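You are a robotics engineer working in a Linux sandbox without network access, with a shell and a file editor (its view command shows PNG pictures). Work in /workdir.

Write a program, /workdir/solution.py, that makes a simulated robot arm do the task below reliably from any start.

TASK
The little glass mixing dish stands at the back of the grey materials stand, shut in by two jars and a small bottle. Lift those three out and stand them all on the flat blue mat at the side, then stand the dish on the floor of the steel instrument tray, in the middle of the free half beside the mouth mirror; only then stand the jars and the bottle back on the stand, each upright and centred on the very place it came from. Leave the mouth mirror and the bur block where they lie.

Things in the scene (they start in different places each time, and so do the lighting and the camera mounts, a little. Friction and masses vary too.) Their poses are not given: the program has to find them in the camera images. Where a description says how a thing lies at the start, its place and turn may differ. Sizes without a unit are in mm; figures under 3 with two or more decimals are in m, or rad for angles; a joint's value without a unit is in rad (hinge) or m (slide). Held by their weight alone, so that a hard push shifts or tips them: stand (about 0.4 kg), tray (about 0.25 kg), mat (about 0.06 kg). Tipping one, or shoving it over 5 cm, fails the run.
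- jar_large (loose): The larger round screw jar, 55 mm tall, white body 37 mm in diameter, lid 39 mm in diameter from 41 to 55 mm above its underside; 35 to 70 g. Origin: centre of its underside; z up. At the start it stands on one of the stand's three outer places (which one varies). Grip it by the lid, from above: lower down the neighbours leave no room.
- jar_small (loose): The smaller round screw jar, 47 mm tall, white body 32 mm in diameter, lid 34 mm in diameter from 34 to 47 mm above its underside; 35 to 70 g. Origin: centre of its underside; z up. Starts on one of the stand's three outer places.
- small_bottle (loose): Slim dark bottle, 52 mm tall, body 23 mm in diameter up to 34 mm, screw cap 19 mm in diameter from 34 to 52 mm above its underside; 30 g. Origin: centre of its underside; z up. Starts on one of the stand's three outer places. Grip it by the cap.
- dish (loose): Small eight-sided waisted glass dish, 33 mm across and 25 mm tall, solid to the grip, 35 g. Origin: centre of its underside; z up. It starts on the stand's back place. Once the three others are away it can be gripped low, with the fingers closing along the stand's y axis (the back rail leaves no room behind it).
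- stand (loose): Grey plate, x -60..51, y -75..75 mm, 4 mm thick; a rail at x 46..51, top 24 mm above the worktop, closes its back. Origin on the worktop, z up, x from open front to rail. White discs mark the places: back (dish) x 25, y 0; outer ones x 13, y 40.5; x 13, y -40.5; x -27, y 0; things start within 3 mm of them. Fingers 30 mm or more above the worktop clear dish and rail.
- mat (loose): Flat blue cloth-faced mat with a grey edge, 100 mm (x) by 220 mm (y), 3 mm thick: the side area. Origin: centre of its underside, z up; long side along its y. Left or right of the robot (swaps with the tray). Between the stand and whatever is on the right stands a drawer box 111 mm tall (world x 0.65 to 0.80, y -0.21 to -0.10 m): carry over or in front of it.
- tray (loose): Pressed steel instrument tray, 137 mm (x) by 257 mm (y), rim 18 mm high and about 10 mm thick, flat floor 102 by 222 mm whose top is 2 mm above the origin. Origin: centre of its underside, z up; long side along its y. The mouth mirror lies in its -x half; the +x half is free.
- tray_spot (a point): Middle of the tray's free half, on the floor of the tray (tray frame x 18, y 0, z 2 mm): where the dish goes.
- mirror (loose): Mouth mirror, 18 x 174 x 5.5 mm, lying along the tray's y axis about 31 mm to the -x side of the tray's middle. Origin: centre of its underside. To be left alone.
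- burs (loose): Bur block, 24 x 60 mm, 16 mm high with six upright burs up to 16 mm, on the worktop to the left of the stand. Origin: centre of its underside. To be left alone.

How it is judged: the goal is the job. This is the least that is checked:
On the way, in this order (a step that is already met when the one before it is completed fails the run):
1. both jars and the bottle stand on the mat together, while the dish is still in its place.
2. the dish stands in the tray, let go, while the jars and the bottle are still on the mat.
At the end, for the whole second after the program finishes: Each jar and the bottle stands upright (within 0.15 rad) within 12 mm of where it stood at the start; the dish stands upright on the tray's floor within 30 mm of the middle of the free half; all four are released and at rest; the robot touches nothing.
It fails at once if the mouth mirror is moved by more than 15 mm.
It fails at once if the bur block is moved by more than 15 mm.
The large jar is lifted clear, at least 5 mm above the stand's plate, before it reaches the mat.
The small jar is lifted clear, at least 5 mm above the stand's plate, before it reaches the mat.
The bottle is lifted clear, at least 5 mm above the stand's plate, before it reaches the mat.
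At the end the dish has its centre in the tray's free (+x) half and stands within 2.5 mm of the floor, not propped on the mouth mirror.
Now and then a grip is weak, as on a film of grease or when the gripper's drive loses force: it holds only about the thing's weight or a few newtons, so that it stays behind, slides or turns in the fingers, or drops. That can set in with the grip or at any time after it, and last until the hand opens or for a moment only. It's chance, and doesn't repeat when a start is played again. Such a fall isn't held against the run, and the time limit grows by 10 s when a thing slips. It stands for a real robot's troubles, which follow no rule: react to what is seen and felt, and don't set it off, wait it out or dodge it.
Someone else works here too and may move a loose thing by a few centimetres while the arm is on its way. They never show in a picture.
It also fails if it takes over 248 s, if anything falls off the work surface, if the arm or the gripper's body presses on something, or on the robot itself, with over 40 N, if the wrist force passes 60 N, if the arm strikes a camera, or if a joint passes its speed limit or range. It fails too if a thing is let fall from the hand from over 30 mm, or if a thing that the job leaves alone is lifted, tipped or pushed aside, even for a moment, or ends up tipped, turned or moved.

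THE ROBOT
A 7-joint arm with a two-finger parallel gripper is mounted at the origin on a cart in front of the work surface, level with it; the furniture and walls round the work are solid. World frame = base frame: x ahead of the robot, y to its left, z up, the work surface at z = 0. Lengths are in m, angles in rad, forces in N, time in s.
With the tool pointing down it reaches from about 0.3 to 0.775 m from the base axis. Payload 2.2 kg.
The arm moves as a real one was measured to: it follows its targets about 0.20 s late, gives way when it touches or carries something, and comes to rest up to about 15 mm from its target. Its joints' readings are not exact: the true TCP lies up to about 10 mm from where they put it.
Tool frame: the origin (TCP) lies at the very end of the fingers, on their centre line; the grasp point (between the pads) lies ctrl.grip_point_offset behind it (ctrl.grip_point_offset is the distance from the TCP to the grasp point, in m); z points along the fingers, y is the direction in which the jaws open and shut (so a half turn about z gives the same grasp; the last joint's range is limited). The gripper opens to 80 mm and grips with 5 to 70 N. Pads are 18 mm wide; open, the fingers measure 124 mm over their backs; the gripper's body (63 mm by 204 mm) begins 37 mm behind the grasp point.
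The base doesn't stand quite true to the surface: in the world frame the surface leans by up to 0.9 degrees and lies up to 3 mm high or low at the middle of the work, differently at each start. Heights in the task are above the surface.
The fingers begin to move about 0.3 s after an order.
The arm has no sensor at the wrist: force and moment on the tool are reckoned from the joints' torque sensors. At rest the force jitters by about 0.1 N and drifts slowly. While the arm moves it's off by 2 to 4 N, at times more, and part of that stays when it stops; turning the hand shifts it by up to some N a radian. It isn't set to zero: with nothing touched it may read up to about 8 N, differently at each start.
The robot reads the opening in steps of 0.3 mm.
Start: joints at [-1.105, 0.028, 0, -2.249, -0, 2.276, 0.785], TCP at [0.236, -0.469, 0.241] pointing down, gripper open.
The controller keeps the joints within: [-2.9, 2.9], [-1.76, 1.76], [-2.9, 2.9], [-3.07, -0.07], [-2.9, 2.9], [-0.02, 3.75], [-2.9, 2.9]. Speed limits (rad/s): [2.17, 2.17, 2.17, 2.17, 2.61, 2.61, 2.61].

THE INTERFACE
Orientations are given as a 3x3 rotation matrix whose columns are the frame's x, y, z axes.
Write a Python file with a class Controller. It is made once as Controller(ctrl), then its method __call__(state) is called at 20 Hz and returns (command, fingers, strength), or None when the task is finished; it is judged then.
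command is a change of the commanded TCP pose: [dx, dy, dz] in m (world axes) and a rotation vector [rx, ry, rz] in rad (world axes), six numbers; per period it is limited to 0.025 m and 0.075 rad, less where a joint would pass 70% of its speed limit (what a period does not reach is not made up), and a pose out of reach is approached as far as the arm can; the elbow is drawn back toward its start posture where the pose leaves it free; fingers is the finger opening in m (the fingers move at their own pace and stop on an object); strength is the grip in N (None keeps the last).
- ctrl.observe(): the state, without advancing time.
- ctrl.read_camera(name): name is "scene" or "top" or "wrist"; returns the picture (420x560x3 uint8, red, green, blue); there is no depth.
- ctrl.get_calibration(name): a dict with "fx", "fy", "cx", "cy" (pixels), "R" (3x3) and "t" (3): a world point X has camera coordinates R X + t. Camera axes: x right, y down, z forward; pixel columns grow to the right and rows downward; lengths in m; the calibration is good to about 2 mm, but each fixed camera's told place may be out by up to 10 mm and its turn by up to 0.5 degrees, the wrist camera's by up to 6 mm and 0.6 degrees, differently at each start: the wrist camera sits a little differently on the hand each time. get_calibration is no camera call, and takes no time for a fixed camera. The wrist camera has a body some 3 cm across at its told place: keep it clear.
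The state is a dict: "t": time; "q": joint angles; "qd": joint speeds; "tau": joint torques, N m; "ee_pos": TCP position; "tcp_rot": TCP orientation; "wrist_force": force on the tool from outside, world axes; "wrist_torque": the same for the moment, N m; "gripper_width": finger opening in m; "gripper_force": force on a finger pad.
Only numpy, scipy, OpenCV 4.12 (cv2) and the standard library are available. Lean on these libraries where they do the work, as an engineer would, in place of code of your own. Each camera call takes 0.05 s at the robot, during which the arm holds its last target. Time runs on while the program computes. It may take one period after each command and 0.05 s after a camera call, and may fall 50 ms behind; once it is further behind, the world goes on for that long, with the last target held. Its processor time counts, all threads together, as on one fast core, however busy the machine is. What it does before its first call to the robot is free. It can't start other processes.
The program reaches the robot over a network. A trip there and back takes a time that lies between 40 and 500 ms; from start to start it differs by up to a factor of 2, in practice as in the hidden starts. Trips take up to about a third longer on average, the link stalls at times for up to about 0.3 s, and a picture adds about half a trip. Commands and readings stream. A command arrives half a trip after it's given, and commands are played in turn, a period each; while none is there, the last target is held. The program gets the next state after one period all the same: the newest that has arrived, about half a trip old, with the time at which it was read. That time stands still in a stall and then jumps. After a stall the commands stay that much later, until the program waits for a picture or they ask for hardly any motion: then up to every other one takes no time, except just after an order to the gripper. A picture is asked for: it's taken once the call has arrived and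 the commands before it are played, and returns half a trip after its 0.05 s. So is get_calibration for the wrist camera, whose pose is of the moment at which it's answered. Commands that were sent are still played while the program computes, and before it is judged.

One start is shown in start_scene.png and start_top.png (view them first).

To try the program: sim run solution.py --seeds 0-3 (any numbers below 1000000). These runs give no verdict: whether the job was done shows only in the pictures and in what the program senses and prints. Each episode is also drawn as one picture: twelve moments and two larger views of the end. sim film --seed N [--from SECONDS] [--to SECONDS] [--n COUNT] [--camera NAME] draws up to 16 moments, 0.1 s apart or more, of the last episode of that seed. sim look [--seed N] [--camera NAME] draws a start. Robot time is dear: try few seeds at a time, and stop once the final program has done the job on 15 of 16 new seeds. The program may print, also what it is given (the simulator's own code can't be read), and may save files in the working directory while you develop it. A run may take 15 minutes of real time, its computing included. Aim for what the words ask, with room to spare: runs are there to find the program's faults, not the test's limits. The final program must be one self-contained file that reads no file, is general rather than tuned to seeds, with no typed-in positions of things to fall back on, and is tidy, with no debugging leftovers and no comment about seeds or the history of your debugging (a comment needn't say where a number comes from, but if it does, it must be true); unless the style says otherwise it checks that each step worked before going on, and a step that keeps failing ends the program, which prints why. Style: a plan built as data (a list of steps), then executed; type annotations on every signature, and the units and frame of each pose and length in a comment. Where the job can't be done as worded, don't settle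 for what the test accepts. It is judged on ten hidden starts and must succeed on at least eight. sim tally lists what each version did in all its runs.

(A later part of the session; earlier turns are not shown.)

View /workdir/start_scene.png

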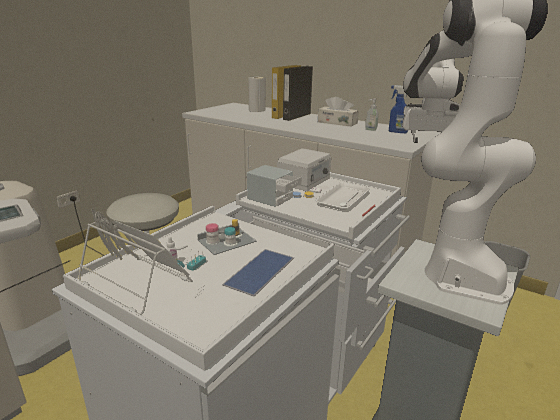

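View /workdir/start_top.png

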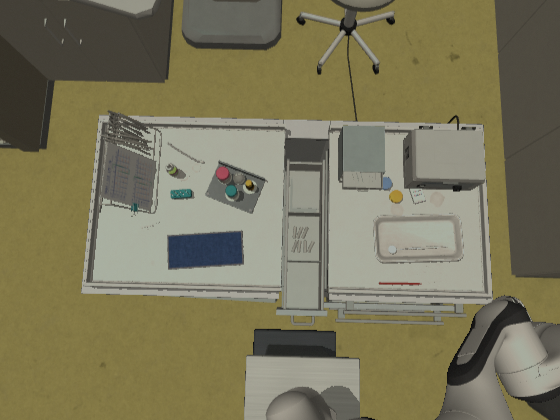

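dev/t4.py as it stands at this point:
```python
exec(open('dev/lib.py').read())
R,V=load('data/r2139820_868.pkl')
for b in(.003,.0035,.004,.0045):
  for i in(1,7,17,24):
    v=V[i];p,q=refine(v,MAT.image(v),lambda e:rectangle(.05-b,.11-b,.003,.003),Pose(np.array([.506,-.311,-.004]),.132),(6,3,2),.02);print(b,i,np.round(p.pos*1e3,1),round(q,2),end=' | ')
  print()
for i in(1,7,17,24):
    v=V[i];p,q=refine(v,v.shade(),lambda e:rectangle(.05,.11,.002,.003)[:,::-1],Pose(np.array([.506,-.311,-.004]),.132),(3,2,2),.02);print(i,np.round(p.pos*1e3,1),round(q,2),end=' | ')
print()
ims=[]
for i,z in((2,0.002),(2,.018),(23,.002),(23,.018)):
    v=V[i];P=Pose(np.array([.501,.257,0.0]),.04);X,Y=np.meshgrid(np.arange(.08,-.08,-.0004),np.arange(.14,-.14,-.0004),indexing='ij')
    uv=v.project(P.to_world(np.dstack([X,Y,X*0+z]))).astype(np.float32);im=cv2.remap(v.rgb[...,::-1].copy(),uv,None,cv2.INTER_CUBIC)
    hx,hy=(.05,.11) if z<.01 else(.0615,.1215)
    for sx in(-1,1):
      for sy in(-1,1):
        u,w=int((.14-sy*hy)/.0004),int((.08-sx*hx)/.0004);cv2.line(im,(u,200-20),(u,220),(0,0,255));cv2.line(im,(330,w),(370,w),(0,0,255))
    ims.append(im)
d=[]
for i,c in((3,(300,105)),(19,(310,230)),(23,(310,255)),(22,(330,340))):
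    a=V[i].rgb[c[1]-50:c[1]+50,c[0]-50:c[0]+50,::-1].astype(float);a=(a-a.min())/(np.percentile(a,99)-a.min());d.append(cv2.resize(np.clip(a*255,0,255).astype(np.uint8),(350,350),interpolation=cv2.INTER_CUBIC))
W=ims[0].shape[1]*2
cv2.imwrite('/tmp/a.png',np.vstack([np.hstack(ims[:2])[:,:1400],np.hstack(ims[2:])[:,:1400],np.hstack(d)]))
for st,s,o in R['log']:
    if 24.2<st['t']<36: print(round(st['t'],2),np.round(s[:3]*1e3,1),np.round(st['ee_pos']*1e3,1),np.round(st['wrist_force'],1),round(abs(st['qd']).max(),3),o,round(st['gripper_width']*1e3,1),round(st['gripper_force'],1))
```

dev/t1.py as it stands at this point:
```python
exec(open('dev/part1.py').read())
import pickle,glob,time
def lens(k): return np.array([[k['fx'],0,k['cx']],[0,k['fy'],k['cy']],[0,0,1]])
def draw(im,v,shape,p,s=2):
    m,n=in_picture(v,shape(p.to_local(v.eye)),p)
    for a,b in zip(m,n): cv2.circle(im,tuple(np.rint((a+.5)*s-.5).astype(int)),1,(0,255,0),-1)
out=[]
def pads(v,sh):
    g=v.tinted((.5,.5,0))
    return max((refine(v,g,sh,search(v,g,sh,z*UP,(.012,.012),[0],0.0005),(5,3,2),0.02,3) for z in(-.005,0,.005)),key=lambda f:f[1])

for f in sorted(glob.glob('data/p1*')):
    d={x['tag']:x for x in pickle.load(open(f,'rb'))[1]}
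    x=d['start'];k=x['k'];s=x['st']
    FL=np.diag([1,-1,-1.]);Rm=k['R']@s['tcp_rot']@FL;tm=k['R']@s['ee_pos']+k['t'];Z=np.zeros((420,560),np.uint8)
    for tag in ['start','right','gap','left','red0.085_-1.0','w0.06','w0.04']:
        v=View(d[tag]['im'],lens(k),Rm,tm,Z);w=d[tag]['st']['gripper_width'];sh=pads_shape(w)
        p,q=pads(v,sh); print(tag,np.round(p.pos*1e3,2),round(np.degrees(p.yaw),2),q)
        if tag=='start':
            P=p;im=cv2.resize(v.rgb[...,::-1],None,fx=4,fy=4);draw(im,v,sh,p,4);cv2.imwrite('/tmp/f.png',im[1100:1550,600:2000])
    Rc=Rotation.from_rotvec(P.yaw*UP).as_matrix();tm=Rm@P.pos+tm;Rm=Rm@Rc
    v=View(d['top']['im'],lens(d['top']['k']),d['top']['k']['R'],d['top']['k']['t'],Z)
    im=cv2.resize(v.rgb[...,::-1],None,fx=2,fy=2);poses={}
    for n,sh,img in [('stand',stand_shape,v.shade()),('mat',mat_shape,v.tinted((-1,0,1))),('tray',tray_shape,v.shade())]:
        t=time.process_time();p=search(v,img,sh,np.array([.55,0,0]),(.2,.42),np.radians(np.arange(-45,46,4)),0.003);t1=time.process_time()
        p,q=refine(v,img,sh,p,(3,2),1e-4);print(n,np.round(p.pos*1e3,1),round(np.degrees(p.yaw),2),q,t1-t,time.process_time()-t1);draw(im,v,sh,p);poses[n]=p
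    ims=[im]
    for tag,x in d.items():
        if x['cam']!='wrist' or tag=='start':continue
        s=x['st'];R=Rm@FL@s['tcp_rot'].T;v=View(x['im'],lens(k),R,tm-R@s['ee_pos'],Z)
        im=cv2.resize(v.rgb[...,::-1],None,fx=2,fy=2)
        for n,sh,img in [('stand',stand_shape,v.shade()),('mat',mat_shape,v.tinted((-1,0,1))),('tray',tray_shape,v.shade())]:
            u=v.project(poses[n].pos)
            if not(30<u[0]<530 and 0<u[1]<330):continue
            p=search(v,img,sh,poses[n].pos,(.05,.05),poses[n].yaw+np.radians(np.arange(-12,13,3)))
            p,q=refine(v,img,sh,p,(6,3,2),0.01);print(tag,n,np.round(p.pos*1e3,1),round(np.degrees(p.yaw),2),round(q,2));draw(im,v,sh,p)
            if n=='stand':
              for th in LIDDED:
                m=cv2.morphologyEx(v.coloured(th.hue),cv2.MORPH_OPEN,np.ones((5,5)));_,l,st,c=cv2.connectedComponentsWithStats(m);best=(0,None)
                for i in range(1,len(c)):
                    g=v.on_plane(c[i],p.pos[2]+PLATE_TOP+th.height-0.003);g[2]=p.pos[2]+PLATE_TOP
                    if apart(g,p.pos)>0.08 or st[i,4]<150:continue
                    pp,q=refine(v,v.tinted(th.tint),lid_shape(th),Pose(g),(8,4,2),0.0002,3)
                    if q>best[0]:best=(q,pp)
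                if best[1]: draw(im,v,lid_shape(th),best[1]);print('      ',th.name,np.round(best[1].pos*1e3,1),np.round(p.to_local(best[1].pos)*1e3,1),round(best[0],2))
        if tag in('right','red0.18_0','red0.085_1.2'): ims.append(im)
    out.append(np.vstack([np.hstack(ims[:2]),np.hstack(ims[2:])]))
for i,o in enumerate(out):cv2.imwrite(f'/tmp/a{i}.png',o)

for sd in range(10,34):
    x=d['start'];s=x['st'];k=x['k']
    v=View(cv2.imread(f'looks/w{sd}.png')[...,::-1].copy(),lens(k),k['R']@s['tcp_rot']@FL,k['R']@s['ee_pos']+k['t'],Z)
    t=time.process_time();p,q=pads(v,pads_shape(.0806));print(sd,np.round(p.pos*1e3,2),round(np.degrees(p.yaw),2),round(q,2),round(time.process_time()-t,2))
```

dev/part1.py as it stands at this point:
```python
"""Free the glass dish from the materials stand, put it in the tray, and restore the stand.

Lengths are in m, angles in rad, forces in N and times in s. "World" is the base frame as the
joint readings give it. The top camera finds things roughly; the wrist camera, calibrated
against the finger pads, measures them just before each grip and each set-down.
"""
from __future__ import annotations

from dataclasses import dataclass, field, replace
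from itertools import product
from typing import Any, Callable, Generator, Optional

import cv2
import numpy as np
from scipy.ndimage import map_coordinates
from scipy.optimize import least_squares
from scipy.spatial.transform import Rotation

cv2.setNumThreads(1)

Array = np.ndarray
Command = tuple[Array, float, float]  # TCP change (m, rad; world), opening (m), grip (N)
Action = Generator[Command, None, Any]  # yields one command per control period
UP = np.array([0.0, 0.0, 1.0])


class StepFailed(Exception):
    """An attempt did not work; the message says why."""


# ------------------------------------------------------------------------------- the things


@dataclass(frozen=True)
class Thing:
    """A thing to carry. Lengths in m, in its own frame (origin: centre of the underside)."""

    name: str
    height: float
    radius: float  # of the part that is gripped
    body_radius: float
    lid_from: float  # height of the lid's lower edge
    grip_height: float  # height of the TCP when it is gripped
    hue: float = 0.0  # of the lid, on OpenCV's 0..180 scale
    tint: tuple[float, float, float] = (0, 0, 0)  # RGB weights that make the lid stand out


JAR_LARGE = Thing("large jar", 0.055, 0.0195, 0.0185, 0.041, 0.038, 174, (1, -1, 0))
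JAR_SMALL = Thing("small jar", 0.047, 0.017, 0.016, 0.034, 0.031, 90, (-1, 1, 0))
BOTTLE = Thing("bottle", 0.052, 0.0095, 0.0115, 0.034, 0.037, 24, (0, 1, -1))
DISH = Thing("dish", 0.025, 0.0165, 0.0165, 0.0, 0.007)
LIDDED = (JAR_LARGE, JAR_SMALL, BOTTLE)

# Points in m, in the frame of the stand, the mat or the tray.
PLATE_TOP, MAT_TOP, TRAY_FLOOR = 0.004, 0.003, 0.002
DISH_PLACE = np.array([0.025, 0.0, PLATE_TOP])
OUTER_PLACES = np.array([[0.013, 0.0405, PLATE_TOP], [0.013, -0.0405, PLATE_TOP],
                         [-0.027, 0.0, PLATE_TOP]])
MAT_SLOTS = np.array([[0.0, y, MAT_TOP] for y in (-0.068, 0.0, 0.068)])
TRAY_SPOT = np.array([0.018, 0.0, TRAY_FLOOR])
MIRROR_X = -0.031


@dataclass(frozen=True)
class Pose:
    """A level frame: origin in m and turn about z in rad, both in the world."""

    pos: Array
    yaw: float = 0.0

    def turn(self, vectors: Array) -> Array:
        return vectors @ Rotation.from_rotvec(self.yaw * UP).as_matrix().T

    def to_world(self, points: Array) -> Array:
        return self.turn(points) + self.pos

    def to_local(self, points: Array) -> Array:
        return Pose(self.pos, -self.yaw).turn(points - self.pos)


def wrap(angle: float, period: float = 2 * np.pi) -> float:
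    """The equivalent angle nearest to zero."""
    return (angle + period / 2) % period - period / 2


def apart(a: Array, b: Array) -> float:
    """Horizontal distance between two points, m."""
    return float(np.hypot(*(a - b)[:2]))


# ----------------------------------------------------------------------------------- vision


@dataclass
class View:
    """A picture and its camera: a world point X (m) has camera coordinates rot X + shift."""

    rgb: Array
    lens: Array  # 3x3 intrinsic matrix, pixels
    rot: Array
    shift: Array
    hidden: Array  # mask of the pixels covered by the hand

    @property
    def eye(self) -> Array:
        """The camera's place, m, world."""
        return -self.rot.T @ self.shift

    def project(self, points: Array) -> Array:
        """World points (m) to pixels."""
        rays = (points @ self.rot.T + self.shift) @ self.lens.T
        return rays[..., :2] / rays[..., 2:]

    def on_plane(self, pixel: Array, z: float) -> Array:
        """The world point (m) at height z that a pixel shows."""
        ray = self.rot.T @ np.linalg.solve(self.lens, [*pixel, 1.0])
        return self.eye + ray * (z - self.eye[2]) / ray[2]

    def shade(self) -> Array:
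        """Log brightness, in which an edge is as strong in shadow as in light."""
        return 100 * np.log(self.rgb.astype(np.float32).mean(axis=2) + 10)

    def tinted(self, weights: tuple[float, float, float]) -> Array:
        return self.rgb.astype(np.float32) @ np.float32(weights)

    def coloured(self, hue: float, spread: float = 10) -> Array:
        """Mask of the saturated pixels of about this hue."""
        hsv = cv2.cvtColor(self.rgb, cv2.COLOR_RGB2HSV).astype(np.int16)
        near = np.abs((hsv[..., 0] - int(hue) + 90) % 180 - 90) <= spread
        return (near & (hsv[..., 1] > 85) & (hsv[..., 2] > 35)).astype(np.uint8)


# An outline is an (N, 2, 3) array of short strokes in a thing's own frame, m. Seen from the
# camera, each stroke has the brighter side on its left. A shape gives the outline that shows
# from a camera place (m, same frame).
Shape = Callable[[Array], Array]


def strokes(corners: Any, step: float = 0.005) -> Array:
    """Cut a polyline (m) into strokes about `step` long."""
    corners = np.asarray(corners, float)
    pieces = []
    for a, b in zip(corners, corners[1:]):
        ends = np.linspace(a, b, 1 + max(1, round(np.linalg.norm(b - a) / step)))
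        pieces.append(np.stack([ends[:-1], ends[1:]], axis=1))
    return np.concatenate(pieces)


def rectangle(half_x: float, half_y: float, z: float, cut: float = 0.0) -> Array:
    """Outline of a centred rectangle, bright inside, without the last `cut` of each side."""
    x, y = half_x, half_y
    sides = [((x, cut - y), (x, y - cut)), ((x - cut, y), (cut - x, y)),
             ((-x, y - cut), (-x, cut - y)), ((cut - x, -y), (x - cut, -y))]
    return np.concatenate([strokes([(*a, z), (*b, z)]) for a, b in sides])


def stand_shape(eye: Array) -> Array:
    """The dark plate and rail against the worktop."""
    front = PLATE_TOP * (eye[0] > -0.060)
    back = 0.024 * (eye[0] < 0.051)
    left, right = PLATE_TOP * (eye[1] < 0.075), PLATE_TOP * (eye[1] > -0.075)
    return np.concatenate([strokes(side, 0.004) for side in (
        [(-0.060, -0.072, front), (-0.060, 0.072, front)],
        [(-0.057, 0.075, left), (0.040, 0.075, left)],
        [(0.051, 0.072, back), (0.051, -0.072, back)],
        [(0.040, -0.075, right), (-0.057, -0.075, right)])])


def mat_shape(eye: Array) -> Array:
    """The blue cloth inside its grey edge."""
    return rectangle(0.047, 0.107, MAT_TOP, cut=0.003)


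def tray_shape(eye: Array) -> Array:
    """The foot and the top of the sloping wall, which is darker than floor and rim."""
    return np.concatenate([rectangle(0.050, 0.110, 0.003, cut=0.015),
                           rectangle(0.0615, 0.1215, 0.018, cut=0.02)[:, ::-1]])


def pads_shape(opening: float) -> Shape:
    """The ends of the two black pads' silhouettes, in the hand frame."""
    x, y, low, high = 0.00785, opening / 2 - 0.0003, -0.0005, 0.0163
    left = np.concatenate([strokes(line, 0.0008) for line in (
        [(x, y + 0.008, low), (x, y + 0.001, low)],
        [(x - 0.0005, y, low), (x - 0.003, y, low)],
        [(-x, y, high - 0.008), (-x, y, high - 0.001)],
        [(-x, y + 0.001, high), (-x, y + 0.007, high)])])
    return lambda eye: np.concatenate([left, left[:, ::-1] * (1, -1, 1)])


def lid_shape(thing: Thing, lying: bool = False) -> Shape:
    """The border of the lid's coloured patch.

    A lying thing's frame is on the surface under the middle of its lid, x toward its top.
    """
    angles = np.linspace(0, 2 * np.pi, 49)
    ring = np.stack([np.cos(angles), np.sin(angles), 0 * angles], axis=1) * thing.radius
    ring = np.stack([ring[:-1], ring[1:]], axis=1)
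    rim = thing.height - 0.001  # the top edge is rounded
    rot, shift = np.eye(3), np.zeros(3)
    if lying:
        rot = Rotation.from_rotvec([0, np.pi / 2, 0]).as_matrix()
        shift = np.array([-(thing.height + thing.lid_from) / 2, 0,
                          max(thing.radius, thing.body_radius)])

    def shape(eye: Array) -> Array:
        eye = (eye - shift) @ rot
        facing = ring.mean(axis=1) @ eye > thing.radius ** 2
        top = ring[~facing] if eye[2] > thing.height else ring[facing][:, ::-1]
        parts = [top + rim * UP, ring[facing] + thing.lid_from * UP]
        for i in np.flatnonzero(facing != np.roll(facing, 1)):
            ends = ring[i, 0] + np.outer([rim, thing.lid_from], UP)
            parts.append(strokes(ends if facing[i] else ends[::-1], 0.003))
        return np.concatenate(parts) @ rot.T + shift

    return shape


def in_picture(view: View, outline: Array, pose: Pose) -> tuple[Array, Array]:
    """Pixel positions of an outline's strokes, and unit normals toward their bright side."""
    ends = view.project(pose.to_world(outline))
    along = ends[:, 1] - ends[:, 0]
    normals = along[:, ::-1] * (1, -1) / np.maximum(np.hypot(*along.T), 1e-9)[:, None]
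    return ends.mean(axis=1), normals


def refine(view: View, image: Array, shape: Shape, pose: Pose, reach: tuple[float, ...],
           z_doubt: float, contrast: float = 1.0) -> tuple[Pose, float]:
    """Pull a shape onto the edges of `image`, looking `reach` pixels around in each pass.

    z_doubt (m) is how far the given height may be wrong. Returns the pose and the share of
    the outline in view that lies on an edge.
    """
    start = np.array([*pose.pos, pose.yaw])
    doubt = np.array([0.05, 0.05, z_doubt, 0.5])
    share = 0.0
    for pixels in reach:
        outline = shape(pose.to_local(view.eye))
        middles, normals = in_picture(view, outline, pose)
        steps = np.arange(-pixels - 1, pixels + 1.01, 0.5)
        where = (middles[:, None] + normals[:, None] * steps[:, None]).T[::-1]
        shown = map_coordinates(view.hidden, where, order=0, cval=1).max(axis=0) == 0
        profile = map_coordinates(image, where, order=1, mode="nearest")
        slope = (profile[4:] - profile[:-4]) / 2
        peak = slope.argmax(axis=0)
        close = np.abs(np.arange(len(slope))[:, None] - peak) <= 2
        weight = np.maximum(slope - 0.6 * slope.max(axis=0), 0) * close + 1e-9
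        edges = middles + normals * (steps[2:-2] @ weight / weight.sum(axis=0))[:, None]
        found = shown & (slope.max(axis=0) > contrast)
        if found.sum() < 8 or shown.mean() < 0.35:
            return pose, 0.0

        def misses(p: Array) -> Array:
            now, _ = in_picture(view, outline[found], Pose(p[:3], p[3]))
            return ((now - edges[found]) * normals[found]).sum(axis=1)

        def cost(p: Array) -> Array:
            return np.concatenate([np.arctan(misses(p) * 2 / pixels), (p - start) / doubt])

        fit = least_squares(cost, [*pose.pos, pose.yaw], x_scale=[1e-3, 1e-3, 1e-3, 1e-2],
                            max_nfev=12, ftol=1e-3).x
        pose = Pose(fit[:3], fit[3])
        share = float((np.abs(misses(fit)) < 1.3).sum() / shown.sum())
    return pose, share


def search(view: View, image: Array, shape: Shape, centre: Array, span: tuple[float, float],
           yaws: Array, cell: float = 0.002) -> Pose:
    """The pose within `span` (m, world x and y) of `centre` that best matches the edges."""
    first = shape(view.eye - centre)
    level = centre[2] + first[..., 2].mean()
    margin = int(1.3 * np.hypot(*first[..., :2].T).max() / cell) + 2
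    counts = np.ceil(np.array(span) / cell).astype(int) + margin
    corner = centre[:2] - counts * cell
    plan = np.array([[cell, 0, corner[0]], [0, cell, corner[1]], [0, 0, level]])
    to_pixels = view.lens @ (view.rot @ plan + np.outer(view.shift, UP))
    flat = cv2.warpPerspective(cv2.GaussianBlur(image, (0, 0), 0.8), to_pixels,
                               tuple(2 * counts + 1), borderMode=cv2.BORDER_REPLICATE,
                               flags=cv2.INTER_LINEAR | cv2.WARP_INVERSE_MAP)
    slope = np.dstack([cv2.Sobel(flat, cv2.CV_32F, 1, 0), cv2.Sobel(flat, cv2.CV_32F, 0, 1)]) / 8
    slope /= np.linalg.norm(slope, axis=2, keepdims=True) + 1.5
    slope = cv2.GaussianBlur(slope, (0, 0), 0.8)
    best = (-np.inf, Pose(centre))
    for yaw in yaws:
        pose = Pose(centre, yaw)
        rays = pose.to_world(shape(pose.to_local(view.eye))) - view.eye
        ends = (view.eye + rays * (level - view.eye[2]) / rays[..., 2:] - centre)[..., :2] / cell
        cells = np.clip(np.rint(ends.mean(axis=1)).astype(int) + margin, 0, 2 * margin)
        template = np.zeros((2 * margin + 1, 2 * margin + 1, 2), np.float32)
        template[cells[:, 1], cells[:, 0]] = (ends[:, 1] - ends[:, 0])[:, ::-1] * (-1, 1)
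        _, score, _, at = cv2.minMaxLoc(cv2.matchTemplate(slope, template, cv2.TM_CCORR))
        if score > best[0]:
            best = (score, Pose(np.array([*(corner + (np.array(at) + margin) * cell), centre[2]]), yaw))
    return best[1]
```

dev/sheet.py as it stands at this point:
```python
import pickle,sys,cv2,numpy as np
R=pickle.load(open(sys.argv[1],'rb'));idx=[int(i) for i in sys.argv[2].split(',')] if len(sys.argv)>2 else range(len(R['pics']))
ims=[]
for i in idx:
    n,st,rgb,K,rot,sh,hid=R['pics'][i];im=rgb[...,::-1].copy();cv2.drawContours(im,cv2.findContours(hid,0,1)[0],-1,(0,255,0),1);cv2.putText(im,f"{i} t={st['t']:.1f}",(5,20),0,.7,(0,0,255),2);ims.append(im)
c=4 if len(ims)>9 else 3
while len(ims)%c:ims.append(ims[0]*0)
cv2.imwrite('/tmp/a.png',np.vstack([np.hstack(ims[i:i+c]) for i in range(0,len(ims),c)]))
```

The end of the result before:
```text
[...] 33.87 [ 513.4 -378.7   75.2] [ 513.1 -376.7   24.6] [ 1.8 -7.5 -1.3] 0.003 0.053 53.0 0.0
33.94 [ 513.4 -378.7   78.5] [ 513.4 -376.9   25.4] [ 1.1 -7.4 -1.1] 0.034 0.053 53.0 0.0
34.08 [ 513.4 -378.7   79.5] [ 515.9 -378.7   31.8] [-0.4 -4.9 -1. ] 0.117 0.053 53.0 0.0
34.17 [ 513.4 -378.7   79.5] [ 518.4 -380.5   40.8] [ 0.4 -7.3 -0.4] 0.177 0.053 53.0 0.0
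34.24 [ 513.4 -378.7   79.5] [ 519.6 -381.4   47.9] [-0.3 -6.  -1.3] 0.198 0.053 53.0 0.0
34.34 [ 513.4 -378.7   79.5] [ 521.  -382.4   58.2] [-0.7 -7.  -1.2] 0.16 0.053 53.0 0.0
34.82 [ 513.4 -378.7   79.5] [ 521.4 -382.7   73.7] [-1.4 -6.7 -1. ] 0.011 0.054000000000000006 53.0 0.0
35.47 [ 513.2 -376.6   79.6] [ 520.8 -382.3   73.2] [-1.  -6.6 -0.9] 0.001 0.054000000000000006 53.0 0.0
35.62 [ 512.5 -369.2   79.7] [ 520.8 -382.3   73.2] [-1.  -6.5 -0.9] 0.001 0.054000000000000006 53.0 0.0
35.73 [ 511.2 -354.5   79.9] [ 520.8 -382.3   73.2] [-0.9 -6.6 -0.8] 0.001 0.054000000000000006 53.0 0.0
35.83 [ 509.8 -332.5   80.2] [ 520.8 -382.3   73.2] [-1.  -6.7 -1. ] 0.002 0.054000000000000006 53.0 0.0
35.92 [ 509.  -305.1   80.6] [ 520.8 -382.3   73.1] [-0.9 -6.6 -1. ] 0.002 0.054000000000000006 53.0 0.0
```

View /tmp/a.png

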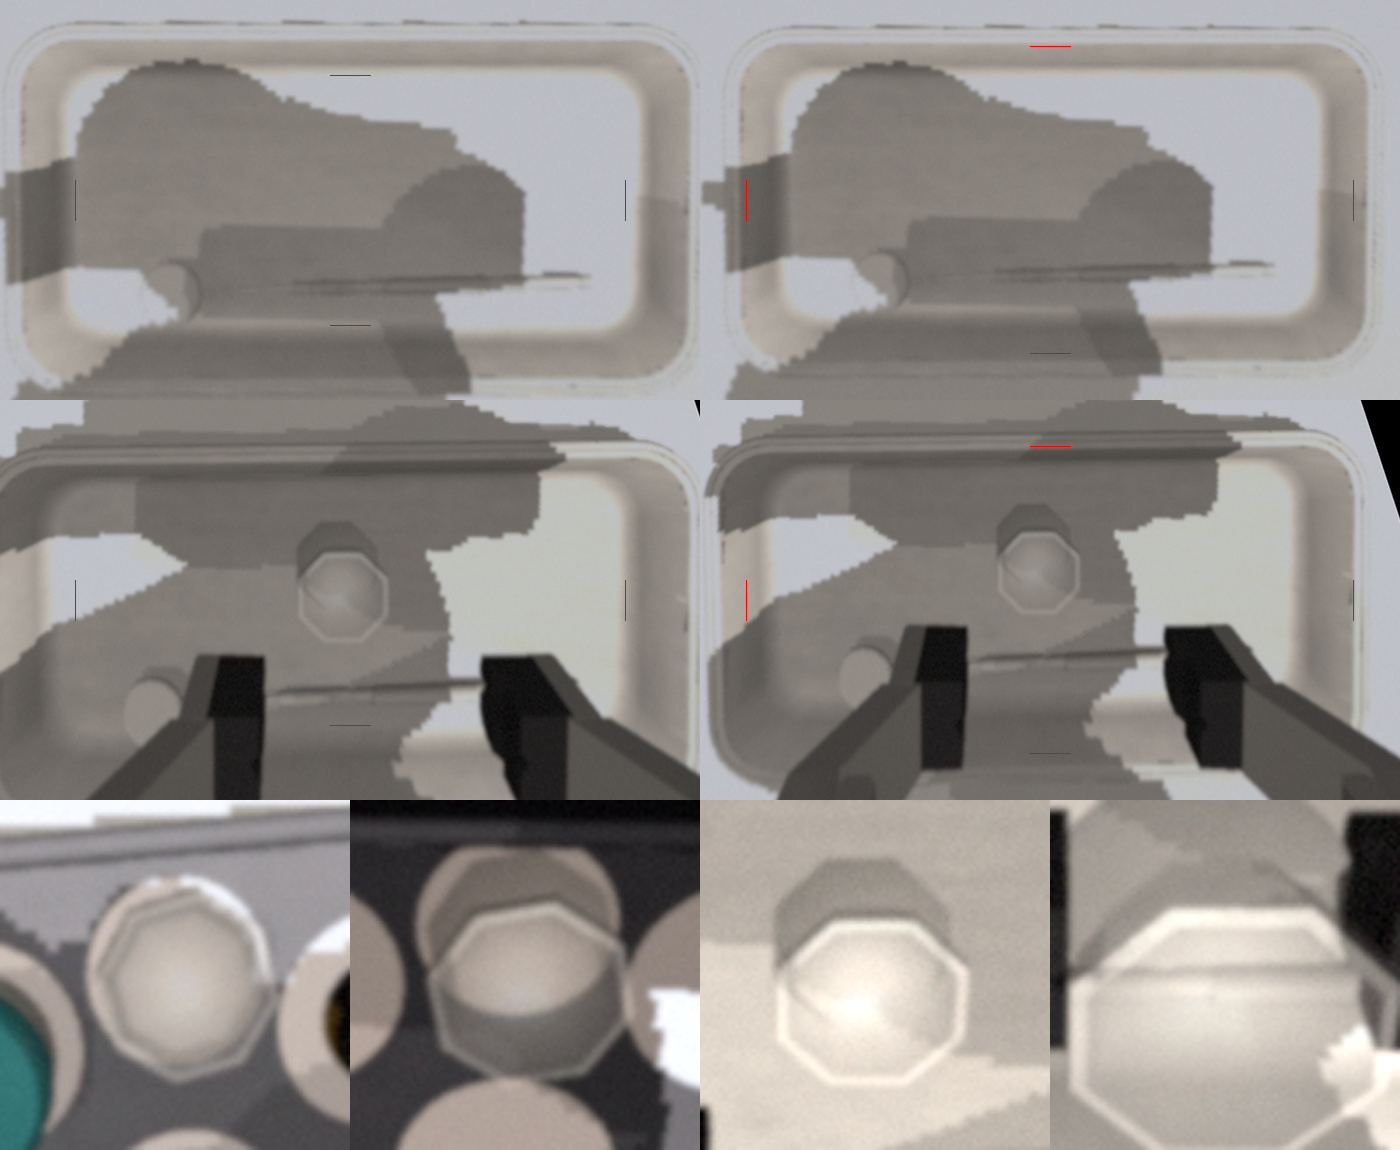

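```bash
cd /workdir; cat > dev/t5.py <<'E'
exec(open('dev/lib.py').read())
R,V=load('data/r2139820_868.pkl')
DH=[(0,.333,0),(0,0,-1),(0,.316,1),(.0825,0,1),(-.0825,.384,-1),(0,0,1),(.088,0,1)]
def jac(q,p):
    T=np.eye(4);cols=[]
    for (a,d,al),t in zip(DH,q):
        A=np.eye(4);A[:3,:3]=Rotation.from_euler('XZ',[al*np.pi/2,t]).as_matrix();A[:3,3]=Rotation.from_euler('X',al*np.pi/2).apply([a,0,d]);T=T@A
        cols.append(np.r_[np.cross(T[:3,2],p-T[:3,3]),T[:3,2]])
    return np.array(cols).T,T
L=R['log'];print(jac(L[0][0]['q'],L[0][0]['ee_pos'])[1][:3,3],L[0][0]['ee_pos'])
Q=np.array([l[0]['q'] for l in L]);S=np.array([l[1] for l in L]);T=np.array([l[0]['t'] for l in L]);last=0
prev=Q[0]
for p in R['pics'][1:]:
    st=p[1];i=np.searchsorted(T,st['t'])-1;s=S[i];J,_=jac(st['q'],st['ee_pos'])
    e=np.r_[st['ee_pos']-s[:3],(Rotation.from_matrix(st['tcp_rot']@TOOL_TO_HAND)*attitude(s).inv()).as_rotvec()]
    eq=np.linalg.pinv(J)@e;d=''
    for j in range(7):
        k=i
        while k>0 and abs(Q[k,j]-Q[i,j])<0.006:k-=1
        d+='+' if Q[i,j]>Q[k,j] else '-'
    print(round(st['t'],1),d,np.round(eq*1e3,1),np.round(st['q'],2),np.round(e[:3]*1e3,1))
for i in range(len(L)):
    if 33.7<T[i]<35.4 or 24.6<T[i]<26.3:
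        st=L[i][0];J,_=jac(st['q'],st['ee_pos']);s=S[i]
        e=np.r_[st['ee_pos']-s[:3],(Rotation.from_matrix(st['tcp_rot']@TOOL_TO_HAND)*attitude(s).inv()).as_rotvec()]
        if i%2:print(round(T[i],2),np.round(np.linalg.pinv(J)@e*1e3,1),np.round(st['qd'],3))
E
python3 dev/t5.py
```

```text
[ 0.23595487 -0.46918368  0.46045024] [ 0.2359793  -0.46922615  0.24125025]
5.4 ++-+-+- [  0.2 -11.6   2.6 -13.9  12.2  -6.5   9.5] [-0.75  0.23  0.18 -2.19 -0.05  2.41  0.27] [-3.6  5.2  0.2]
9.3 ++-+--+ [ -4.2  -6.1   1.1 -18.8   6.4  22.5 -13.8] [ 0.17  0.17  0.33 -2.3  -0.08  2.47  1.33] [-2.2 -2.  -2.3]
11.9 -+-+--- [  0.4 -11.6  -2.1 -25.7   1.3  24.6  11.4] [ 0.15  0.55  0.11 -1.78 -0.08  2.34  1.1 ] [-3.1 -1.1 -1.2]
14.1 ++-+-+- [  1.7  -9.1  -3.1 -15.2   0.7  -4.   10.6] [ 0.16  0.66  0.09 -1.73 -0.08  2.38  0.96] [-5.1 -2.  -0.6]
17.0 ++-+++- [  7.9 -13.9  -9.8 -17.9  -8.8  -9.3  12.5] [ 0.2   0.74  0.05 -1.71 -0.07  2.45  0.93] [-5.7 -3.5  1.2]
18.7 ++-+++- [  7.9 -13.4  -9.7 -17.3  -8.7  -9.6  12.4] [ 0.21  0.74  0.03 -1.71 -0.05  2.45  0.93] [-5.7 -3.4  1.2]
24.2 -+-++-- [ 20.5 -10.2 -16.4 -25.9 -20.4  28.7  26.7] [-0.59  0.61 -0.04 -1.88  0.01  2.5  -0.37] [-2.2  2.4 -0.7]
35.3 --+-+-- [12.4 27.8 -8.7 25.7 -9.9 15.4 17.7] [-0.63  0.62 -0.   -1.86  0.01  2.5  -0.38] [ 7.4 -3.7 -6.4]
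39.6 ++-++-+ [  3.  -15.5  -3.2 -32.  -13.1  23.4 -14.2] [ 0.32  0.79 -0.03 -1.5   0.02  2.3   1.7 ] [-3.5 -2.8 -0.6]
43.4 -++++++ [  6.4 -12.2  -7.3 -15.3 -15.1 -15.1  -7. ] [ 0.3   0.9  -0.01 -1.44  0.02  2.34  1.73] [-5.4 -3.6  1. ]
45.1 -++++++ [  4.6 -12.1  -5.7 -15.2 -13.  -14.9  -8.2] [ 0.3   0.9  -0.01 -1.44  0.02  2.34  1.73] [-5.4 -3.5  1. ]
50.3 -+-++-- [ 19.   -8.1 -16.  -22.6 -20.   24.7  24.1] [-0.49  0.52 -0.06 -2.08  0.02  2.6   0.75] [-3.2  1.8 -0.8]
62.4 --+-+-- [ 7.8 27.5 -3.3 23.6 -0.2 13.2 17.7] [-0.54  0.53 -0.01 -2.03  0.02  2.58  0.74] [ 7.5 -1.7 -6.5]
66.1 ++-+--- [  0.5 -13.7  -3.  -29.5   0.   25.4  11.6] [ 0.09  0.75  0.11 -1.57 -0.11  2.33  1.04] [-3.4 -1.2 -0.8]
70.2 ++-+++- [  7.3 -11.3  -9.6 -13.2  -7.9 -13.1  12.3] [ 0.14  0.85  0.05 -1.52 -0.05  2.36  1.  ] [-4.9 -3.   1.2]
71.8 ++-+++- [  7.4 -10.9  -9.5 -13.   -7.8 -12.5  12.3] [ 0.15  0.85  0.04 -1.52 -0.04  2.37  0.99] [-4.9 -2.9  1. ]
76.5 -+-++-- [ 18.8  -7.8 -15.6 -20.8 -22.5  25.1  24.7] [-0.37  0.42 -0.08 -2.23  0.04  2.66  0.44] [-2.8  1.4 -0.3]
88.2 --+-+-- [ 1.7 27.6  3.3 22.   9.1 15.1 10.9] [-0.43  0.44 -0.01 -2.19  0.03  2.65  0.44] [ 7.9 -0.4 -6.4]
91.8 ++-+--+ [ -8.6 -15.    6.8 -32.    6.9  25.7  -9.9] [ 0.16  0.8   0.08 -1.48 -0.06  2.29  0.97] [-3.5 -0.9 -0.5]
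96.0 ++-++++ [  4.3 -12.6  -8.  -15.5 -10.1 -12.8  -0.3] [ 0.21  0.96  0.03 -1.39 -0.04  2.35  0.97] [-4.6 -4.4  1.4]
97.5 ++-++++ [  3.3 -12.4  -6.4 -15.4  -7.4 -12.8   0.8] [ 0.21  0.96  0.03 -1.39 -0.04  2.35  0.97] [-4.8 -3.7  1.3]
101.2 +---+++ [ -3.2  29.    0.3  34.   -7.2 -21.7 -17.2] [ 0.43  0.55  0.02 -2.07 -0.03  2.6   1.2 ] [ 4.8  0.1 -6.9]
111.7 +---+-+ [  0.2  27.9  -4.9  23.5 -15.5  11.7 -14.4] [ 0.44  0.48  0.02 -2.07 -0.02  2.57  1.22] [ 8.1 -0.1 -6.7]
115.4 -++++-- [ 10.3  -7.8  -6.4 -20.1 -10.9  24.   11.4] [-0.29  0.41 -0.15 -2.23  0.1   2.64  0.66] [-2.4  2.1 -0.4]
119.4 -+++-+- [ -5.9  -8.5   7.9  -5.2   4.  -15.2 -11.6] [-0.38  0.52 -0.06 -2.18  0.08  2.7   0.66] [-2.4  3.4  1.5]
121.1 -+++-++ [ -5.6  -7.8   7.5  -5.    3.7 -14.6 -11.3] [-0.4   0.52 -0.05 -2.18  0.06  2.7   0.67] [-2.4  3.2  1.3]
126.0 ++-+--- [ -3.3 -13.5   2.  -30.2   7.8  25.6   8.5] [ 0.12  0.76  0.08 -1.58 -0.06  2.35  1.01] [-3.9 -0.2 -0.9]
137.7 +--++-- [  8.7  27.3 -10.4  29.2 -10.2  10.5  13. ] [ 0.16  0.8   0.03 -1.51 -0.03  2.33  0.98] [ 7.7 -0.6 -6. ]
24.68 [ 37.2 -24.3 -31.5 -42.8 -38.4  42.9  48.9] [-0.016  0.     0.019  0.008  0.    -0.029 -0.003]
24.74 [ 36.3 -33.3 -30.4 -43.1 -37.6  31.7  47. ] [-0.056  0.006  0.061  0.039  0.006 -0.096 -0.038]
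24.83 [ 31.2 -44.4 -25.4 -40.1 -32.5  11.6  39.5] [-0.085  0.017  0.076  0.062  0.025 -0.092 -0.06 ]
24.98 [ 24.9 -54.8 -21.6 -35.5 -27.6  -6.   31.5] [-0.04   0.015  0.026  0.026  0.    -0.016 -0.019]
25.08 [ 23.4 -62.9 -21.  -35.6 -26.6 -14.5  29.5] [-0.015  0.016  0.013  0.011 -0.    -0.001 -0.006]
25.18 [ 23.1 -67.1 -20.6 -36.  -26.1 -19.5  29.1] [-0.005  0.026  0.011  0.006 -0.001  0.002  0.   ]
25.28 [ 23.2 -66.5 -20.1 -36.  -25.6 -21.5  28.8] [-0.003  0.05   0.013  0.01   0.002  0.002 -0.001]
25.38 [ 23.2 -61.6 -19.5 -35.3 -24.9 -21.7  28.4] [-0.006  0.075  0.012  0.019  0.001  0.    -0.   ]
25.46 [ 23.  -54.4 -19.1 -33.8 -24.1 -21.3  28. ] [-0.01   0.101  0.013  0.029  0.001  0.001 -0.001]
25.55 [ 22.6 -44.4 -18.6 -31.2 -23.1 -20.5  27.5] [-0.011  0.118  0.01   0.038  0.     0.018 -0.   ]
25.65 [ 22.2 -32.8 -18.3 -27.9 -22.1 -16.   27. ] [-0.011  0.115  0.011  0.037  0.     0.053 -0.001]
26.15 [ 21.1 -11.9 -17.2 -15.  -19.7 -14.4  25.6] [-0.006 -0.002  0.005  0.006  0.001  0.002  0.   ]
26.25 [ 22.  -12.9 -18.2  -8.6 -21.3 -39.5  26.2] [-0.003  0.001  0.002 -0.     0.001 -0.001 -0.   ]
33.8 [ 14.  104.7  -9.9  37.2  -8.6  56.5  17.9] [ 0.    -0.     0.001  0.001 -0.001  0.001 -0.001]
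33.92 [ 13.9 114.2  -9.8  40.4  -8.4  63.6  17.8] [-0.001 -0.02   0.     0.    -0.    -0.    -0.   ]
33.94 [ 13.9 117.8  -9.8  41.7  -8.4  66.6  17.8] [-0.    -0.034 -0.    -0.    -0.001  0.001  0.   ]
34.12 [ 13.8 100.2  -9.8  38.4  -8.8  67.6  17.9] [ 0.002 -0.151 -0.002  0.     0.001 -0.061  0.001]
34.21 [13.6 84.7 -9.7 35.9 -9.  59.7 17.9] [-0.002 -0.19   0.001 -0.001  0.    -0.148  0.   ]
34.29 [13.3 67.6 -9.5 33.8 -9.3 47.4 17.9] [-0.001 -0.185  0.     0.002  0.001 -0.153 -0.001]
34.38 [13.  53.2 -9.2 32.4 -9.6 36.1 17.9] [-0.002 -0.146 -0.    -0.     0.    -0.135 -0.   ]
```

```bash
cd /workdir; python3 - <<'E'
s=open('dev/part1.py').read()
s=s.replace("rectangle(0.047, 0.107, MAT_TOP","rectangle(0.046, 0.106, MAT_TOP").replace("rectangle(0.050, 0.110, 0.003, cut=0.015)","rectangle(0.053, 0.113, 0.004, cut=0.018)").replace("rectangle(0.0615, 0.1215, 0.018","rectangle(0.0638, 0.1238, 0.018")
s=s.replace('''def pads_shape''','''def dish_shape(eye: Array) -> Array:
    """Both sides of the dish's bright rim, and the near sides of its dark foot."""
    angles = np.radians(np.arange(22.5, 383, 45))
    corners = np.stack([np.cos(angles), np.sin(angles), 0 * angles], axis=1)
    outer = strokes(0.0168 * corners + DISH.height * UP, 0.002)
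    inner = strokes(0.0147 * corners[::-1] + DISH.height * UP, 0.002)
    foot = strokes(0.0165 * corners[::-1], 0.002)
    slant = np.append(eye[:2], 0) * DISH.height / (eye[2] - DISH.height)
    shows = np.linalg.norm(foot.mean(axis=1) * eye[2] / (eye[2] - DISH.height) + slant, axis=1) > 0.023
    return np.concatenate([outer, inner, foot[shows & (foot.mean(axis=1) @ eye > 0)]])


def pads_shape''')
open('dev/part1.py','w').write(s)
E
cat > dev/t6.py <<'E'
exec(open('dev/lib.py').read())
R,V=load('data/r2139820_868.pkl')
for i in(2,22,23):
    v=V[i];p,q=refine(v,v.shade(),tray_shape,Pose(np.array([.501,.257,0.]),.04),(6,3,2),.02);print('tray',i,np.round(p.pos*1e3,1),round(q,2))
ims=[]
for i,c in [(i,(.704,.166,.007)) for i in(3,4,5,9,14,19,20,27,28)]+[(23,(.52,.26,.002)),(2,(.52,.26,.002)),(22,(.52,.26,.002))]:
    v=V[i];v.hidden[:]=0;g=v.shade();t=time.process_time();p=search(v,g,dish_shape,np.array(c),(.05,.05),np.radians(np.arange(0,45,5)),.0006)
    p2,q=refine(v,g,dish_shape,p,(2,1.5),1e-4,0.7);print(i,np.round(p.pos*1e3,1),np.round(p2.pos*1e3,1),round(np.degrees(p2.yaw),1),round(q,2),round(time.process_time()-t,2))
    im=cv2.resize(v.rgb[...,::-1],None,fx=3,fy=3);draw(im,v,dish_shape,p2,3);u=np.clip((v.project(p2.pos+.015*UP)*3).astype(int),200,[1480,1060]);ims.append(im[u[1]-200:u[1]+200,u[0]-200:u[0]+200])
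cv2.imwrite('/tmp/a.png',np.vstack([np.hstack(ims[i:i+4]) for i in range(0,12,4)]))
E
python3 dev/t6.py
```

View /tmp/a.png

```text
tray 2 [501.3 256.1   2. ] 0.66
tray 22 [503.4 257.9   3.1] 0.6
tray 23 [497.7 260.3   0.7] 0.59
3 [707.  167.2   7. ] [707.4 167.8   7. ] 41.1 0.75 0.05
4 [703.4 166.6   7. ] [703.7 166.5   7. ] 15.8 0.86 0.04
5 [702.8 167.2   7. ] [702.9 167.3   7. ] 16.1 0.93 0.04
9 [702.8 166.6   7. ] [702.7 166.5   6.9] 16.1 0.95 0.04
14 [702.8 166.    7. ] [702.5 165.8   6.9] 16.4 0.95 0.05
19 [702.2 164.8   7. ] [702.5 165.1   6.9] 16.0 0.93 0.04
20 [699.8 166.6   7. ] [700.1 166.5   7. ] 16.2 0.82 0.04
27 [669.8 127.    7. ] [670.4 127.8   7. ] 2.2 0.47 0.05
28 [716.6 163.6   7. ] [715.6 163.7   7. ] 5.5 0.52 0.05
23 [517.  263.6   2. ] [517.1 263.3   2. ] 2.9 0.98 0.04
2 [550.6 247.4   2. ] [549.8 247.2   2. ] 2.1 0.31 0.05
22 [497.8 248.    2. ] [497.6 247.7   2. ] 18.0 0.36 0.05
```

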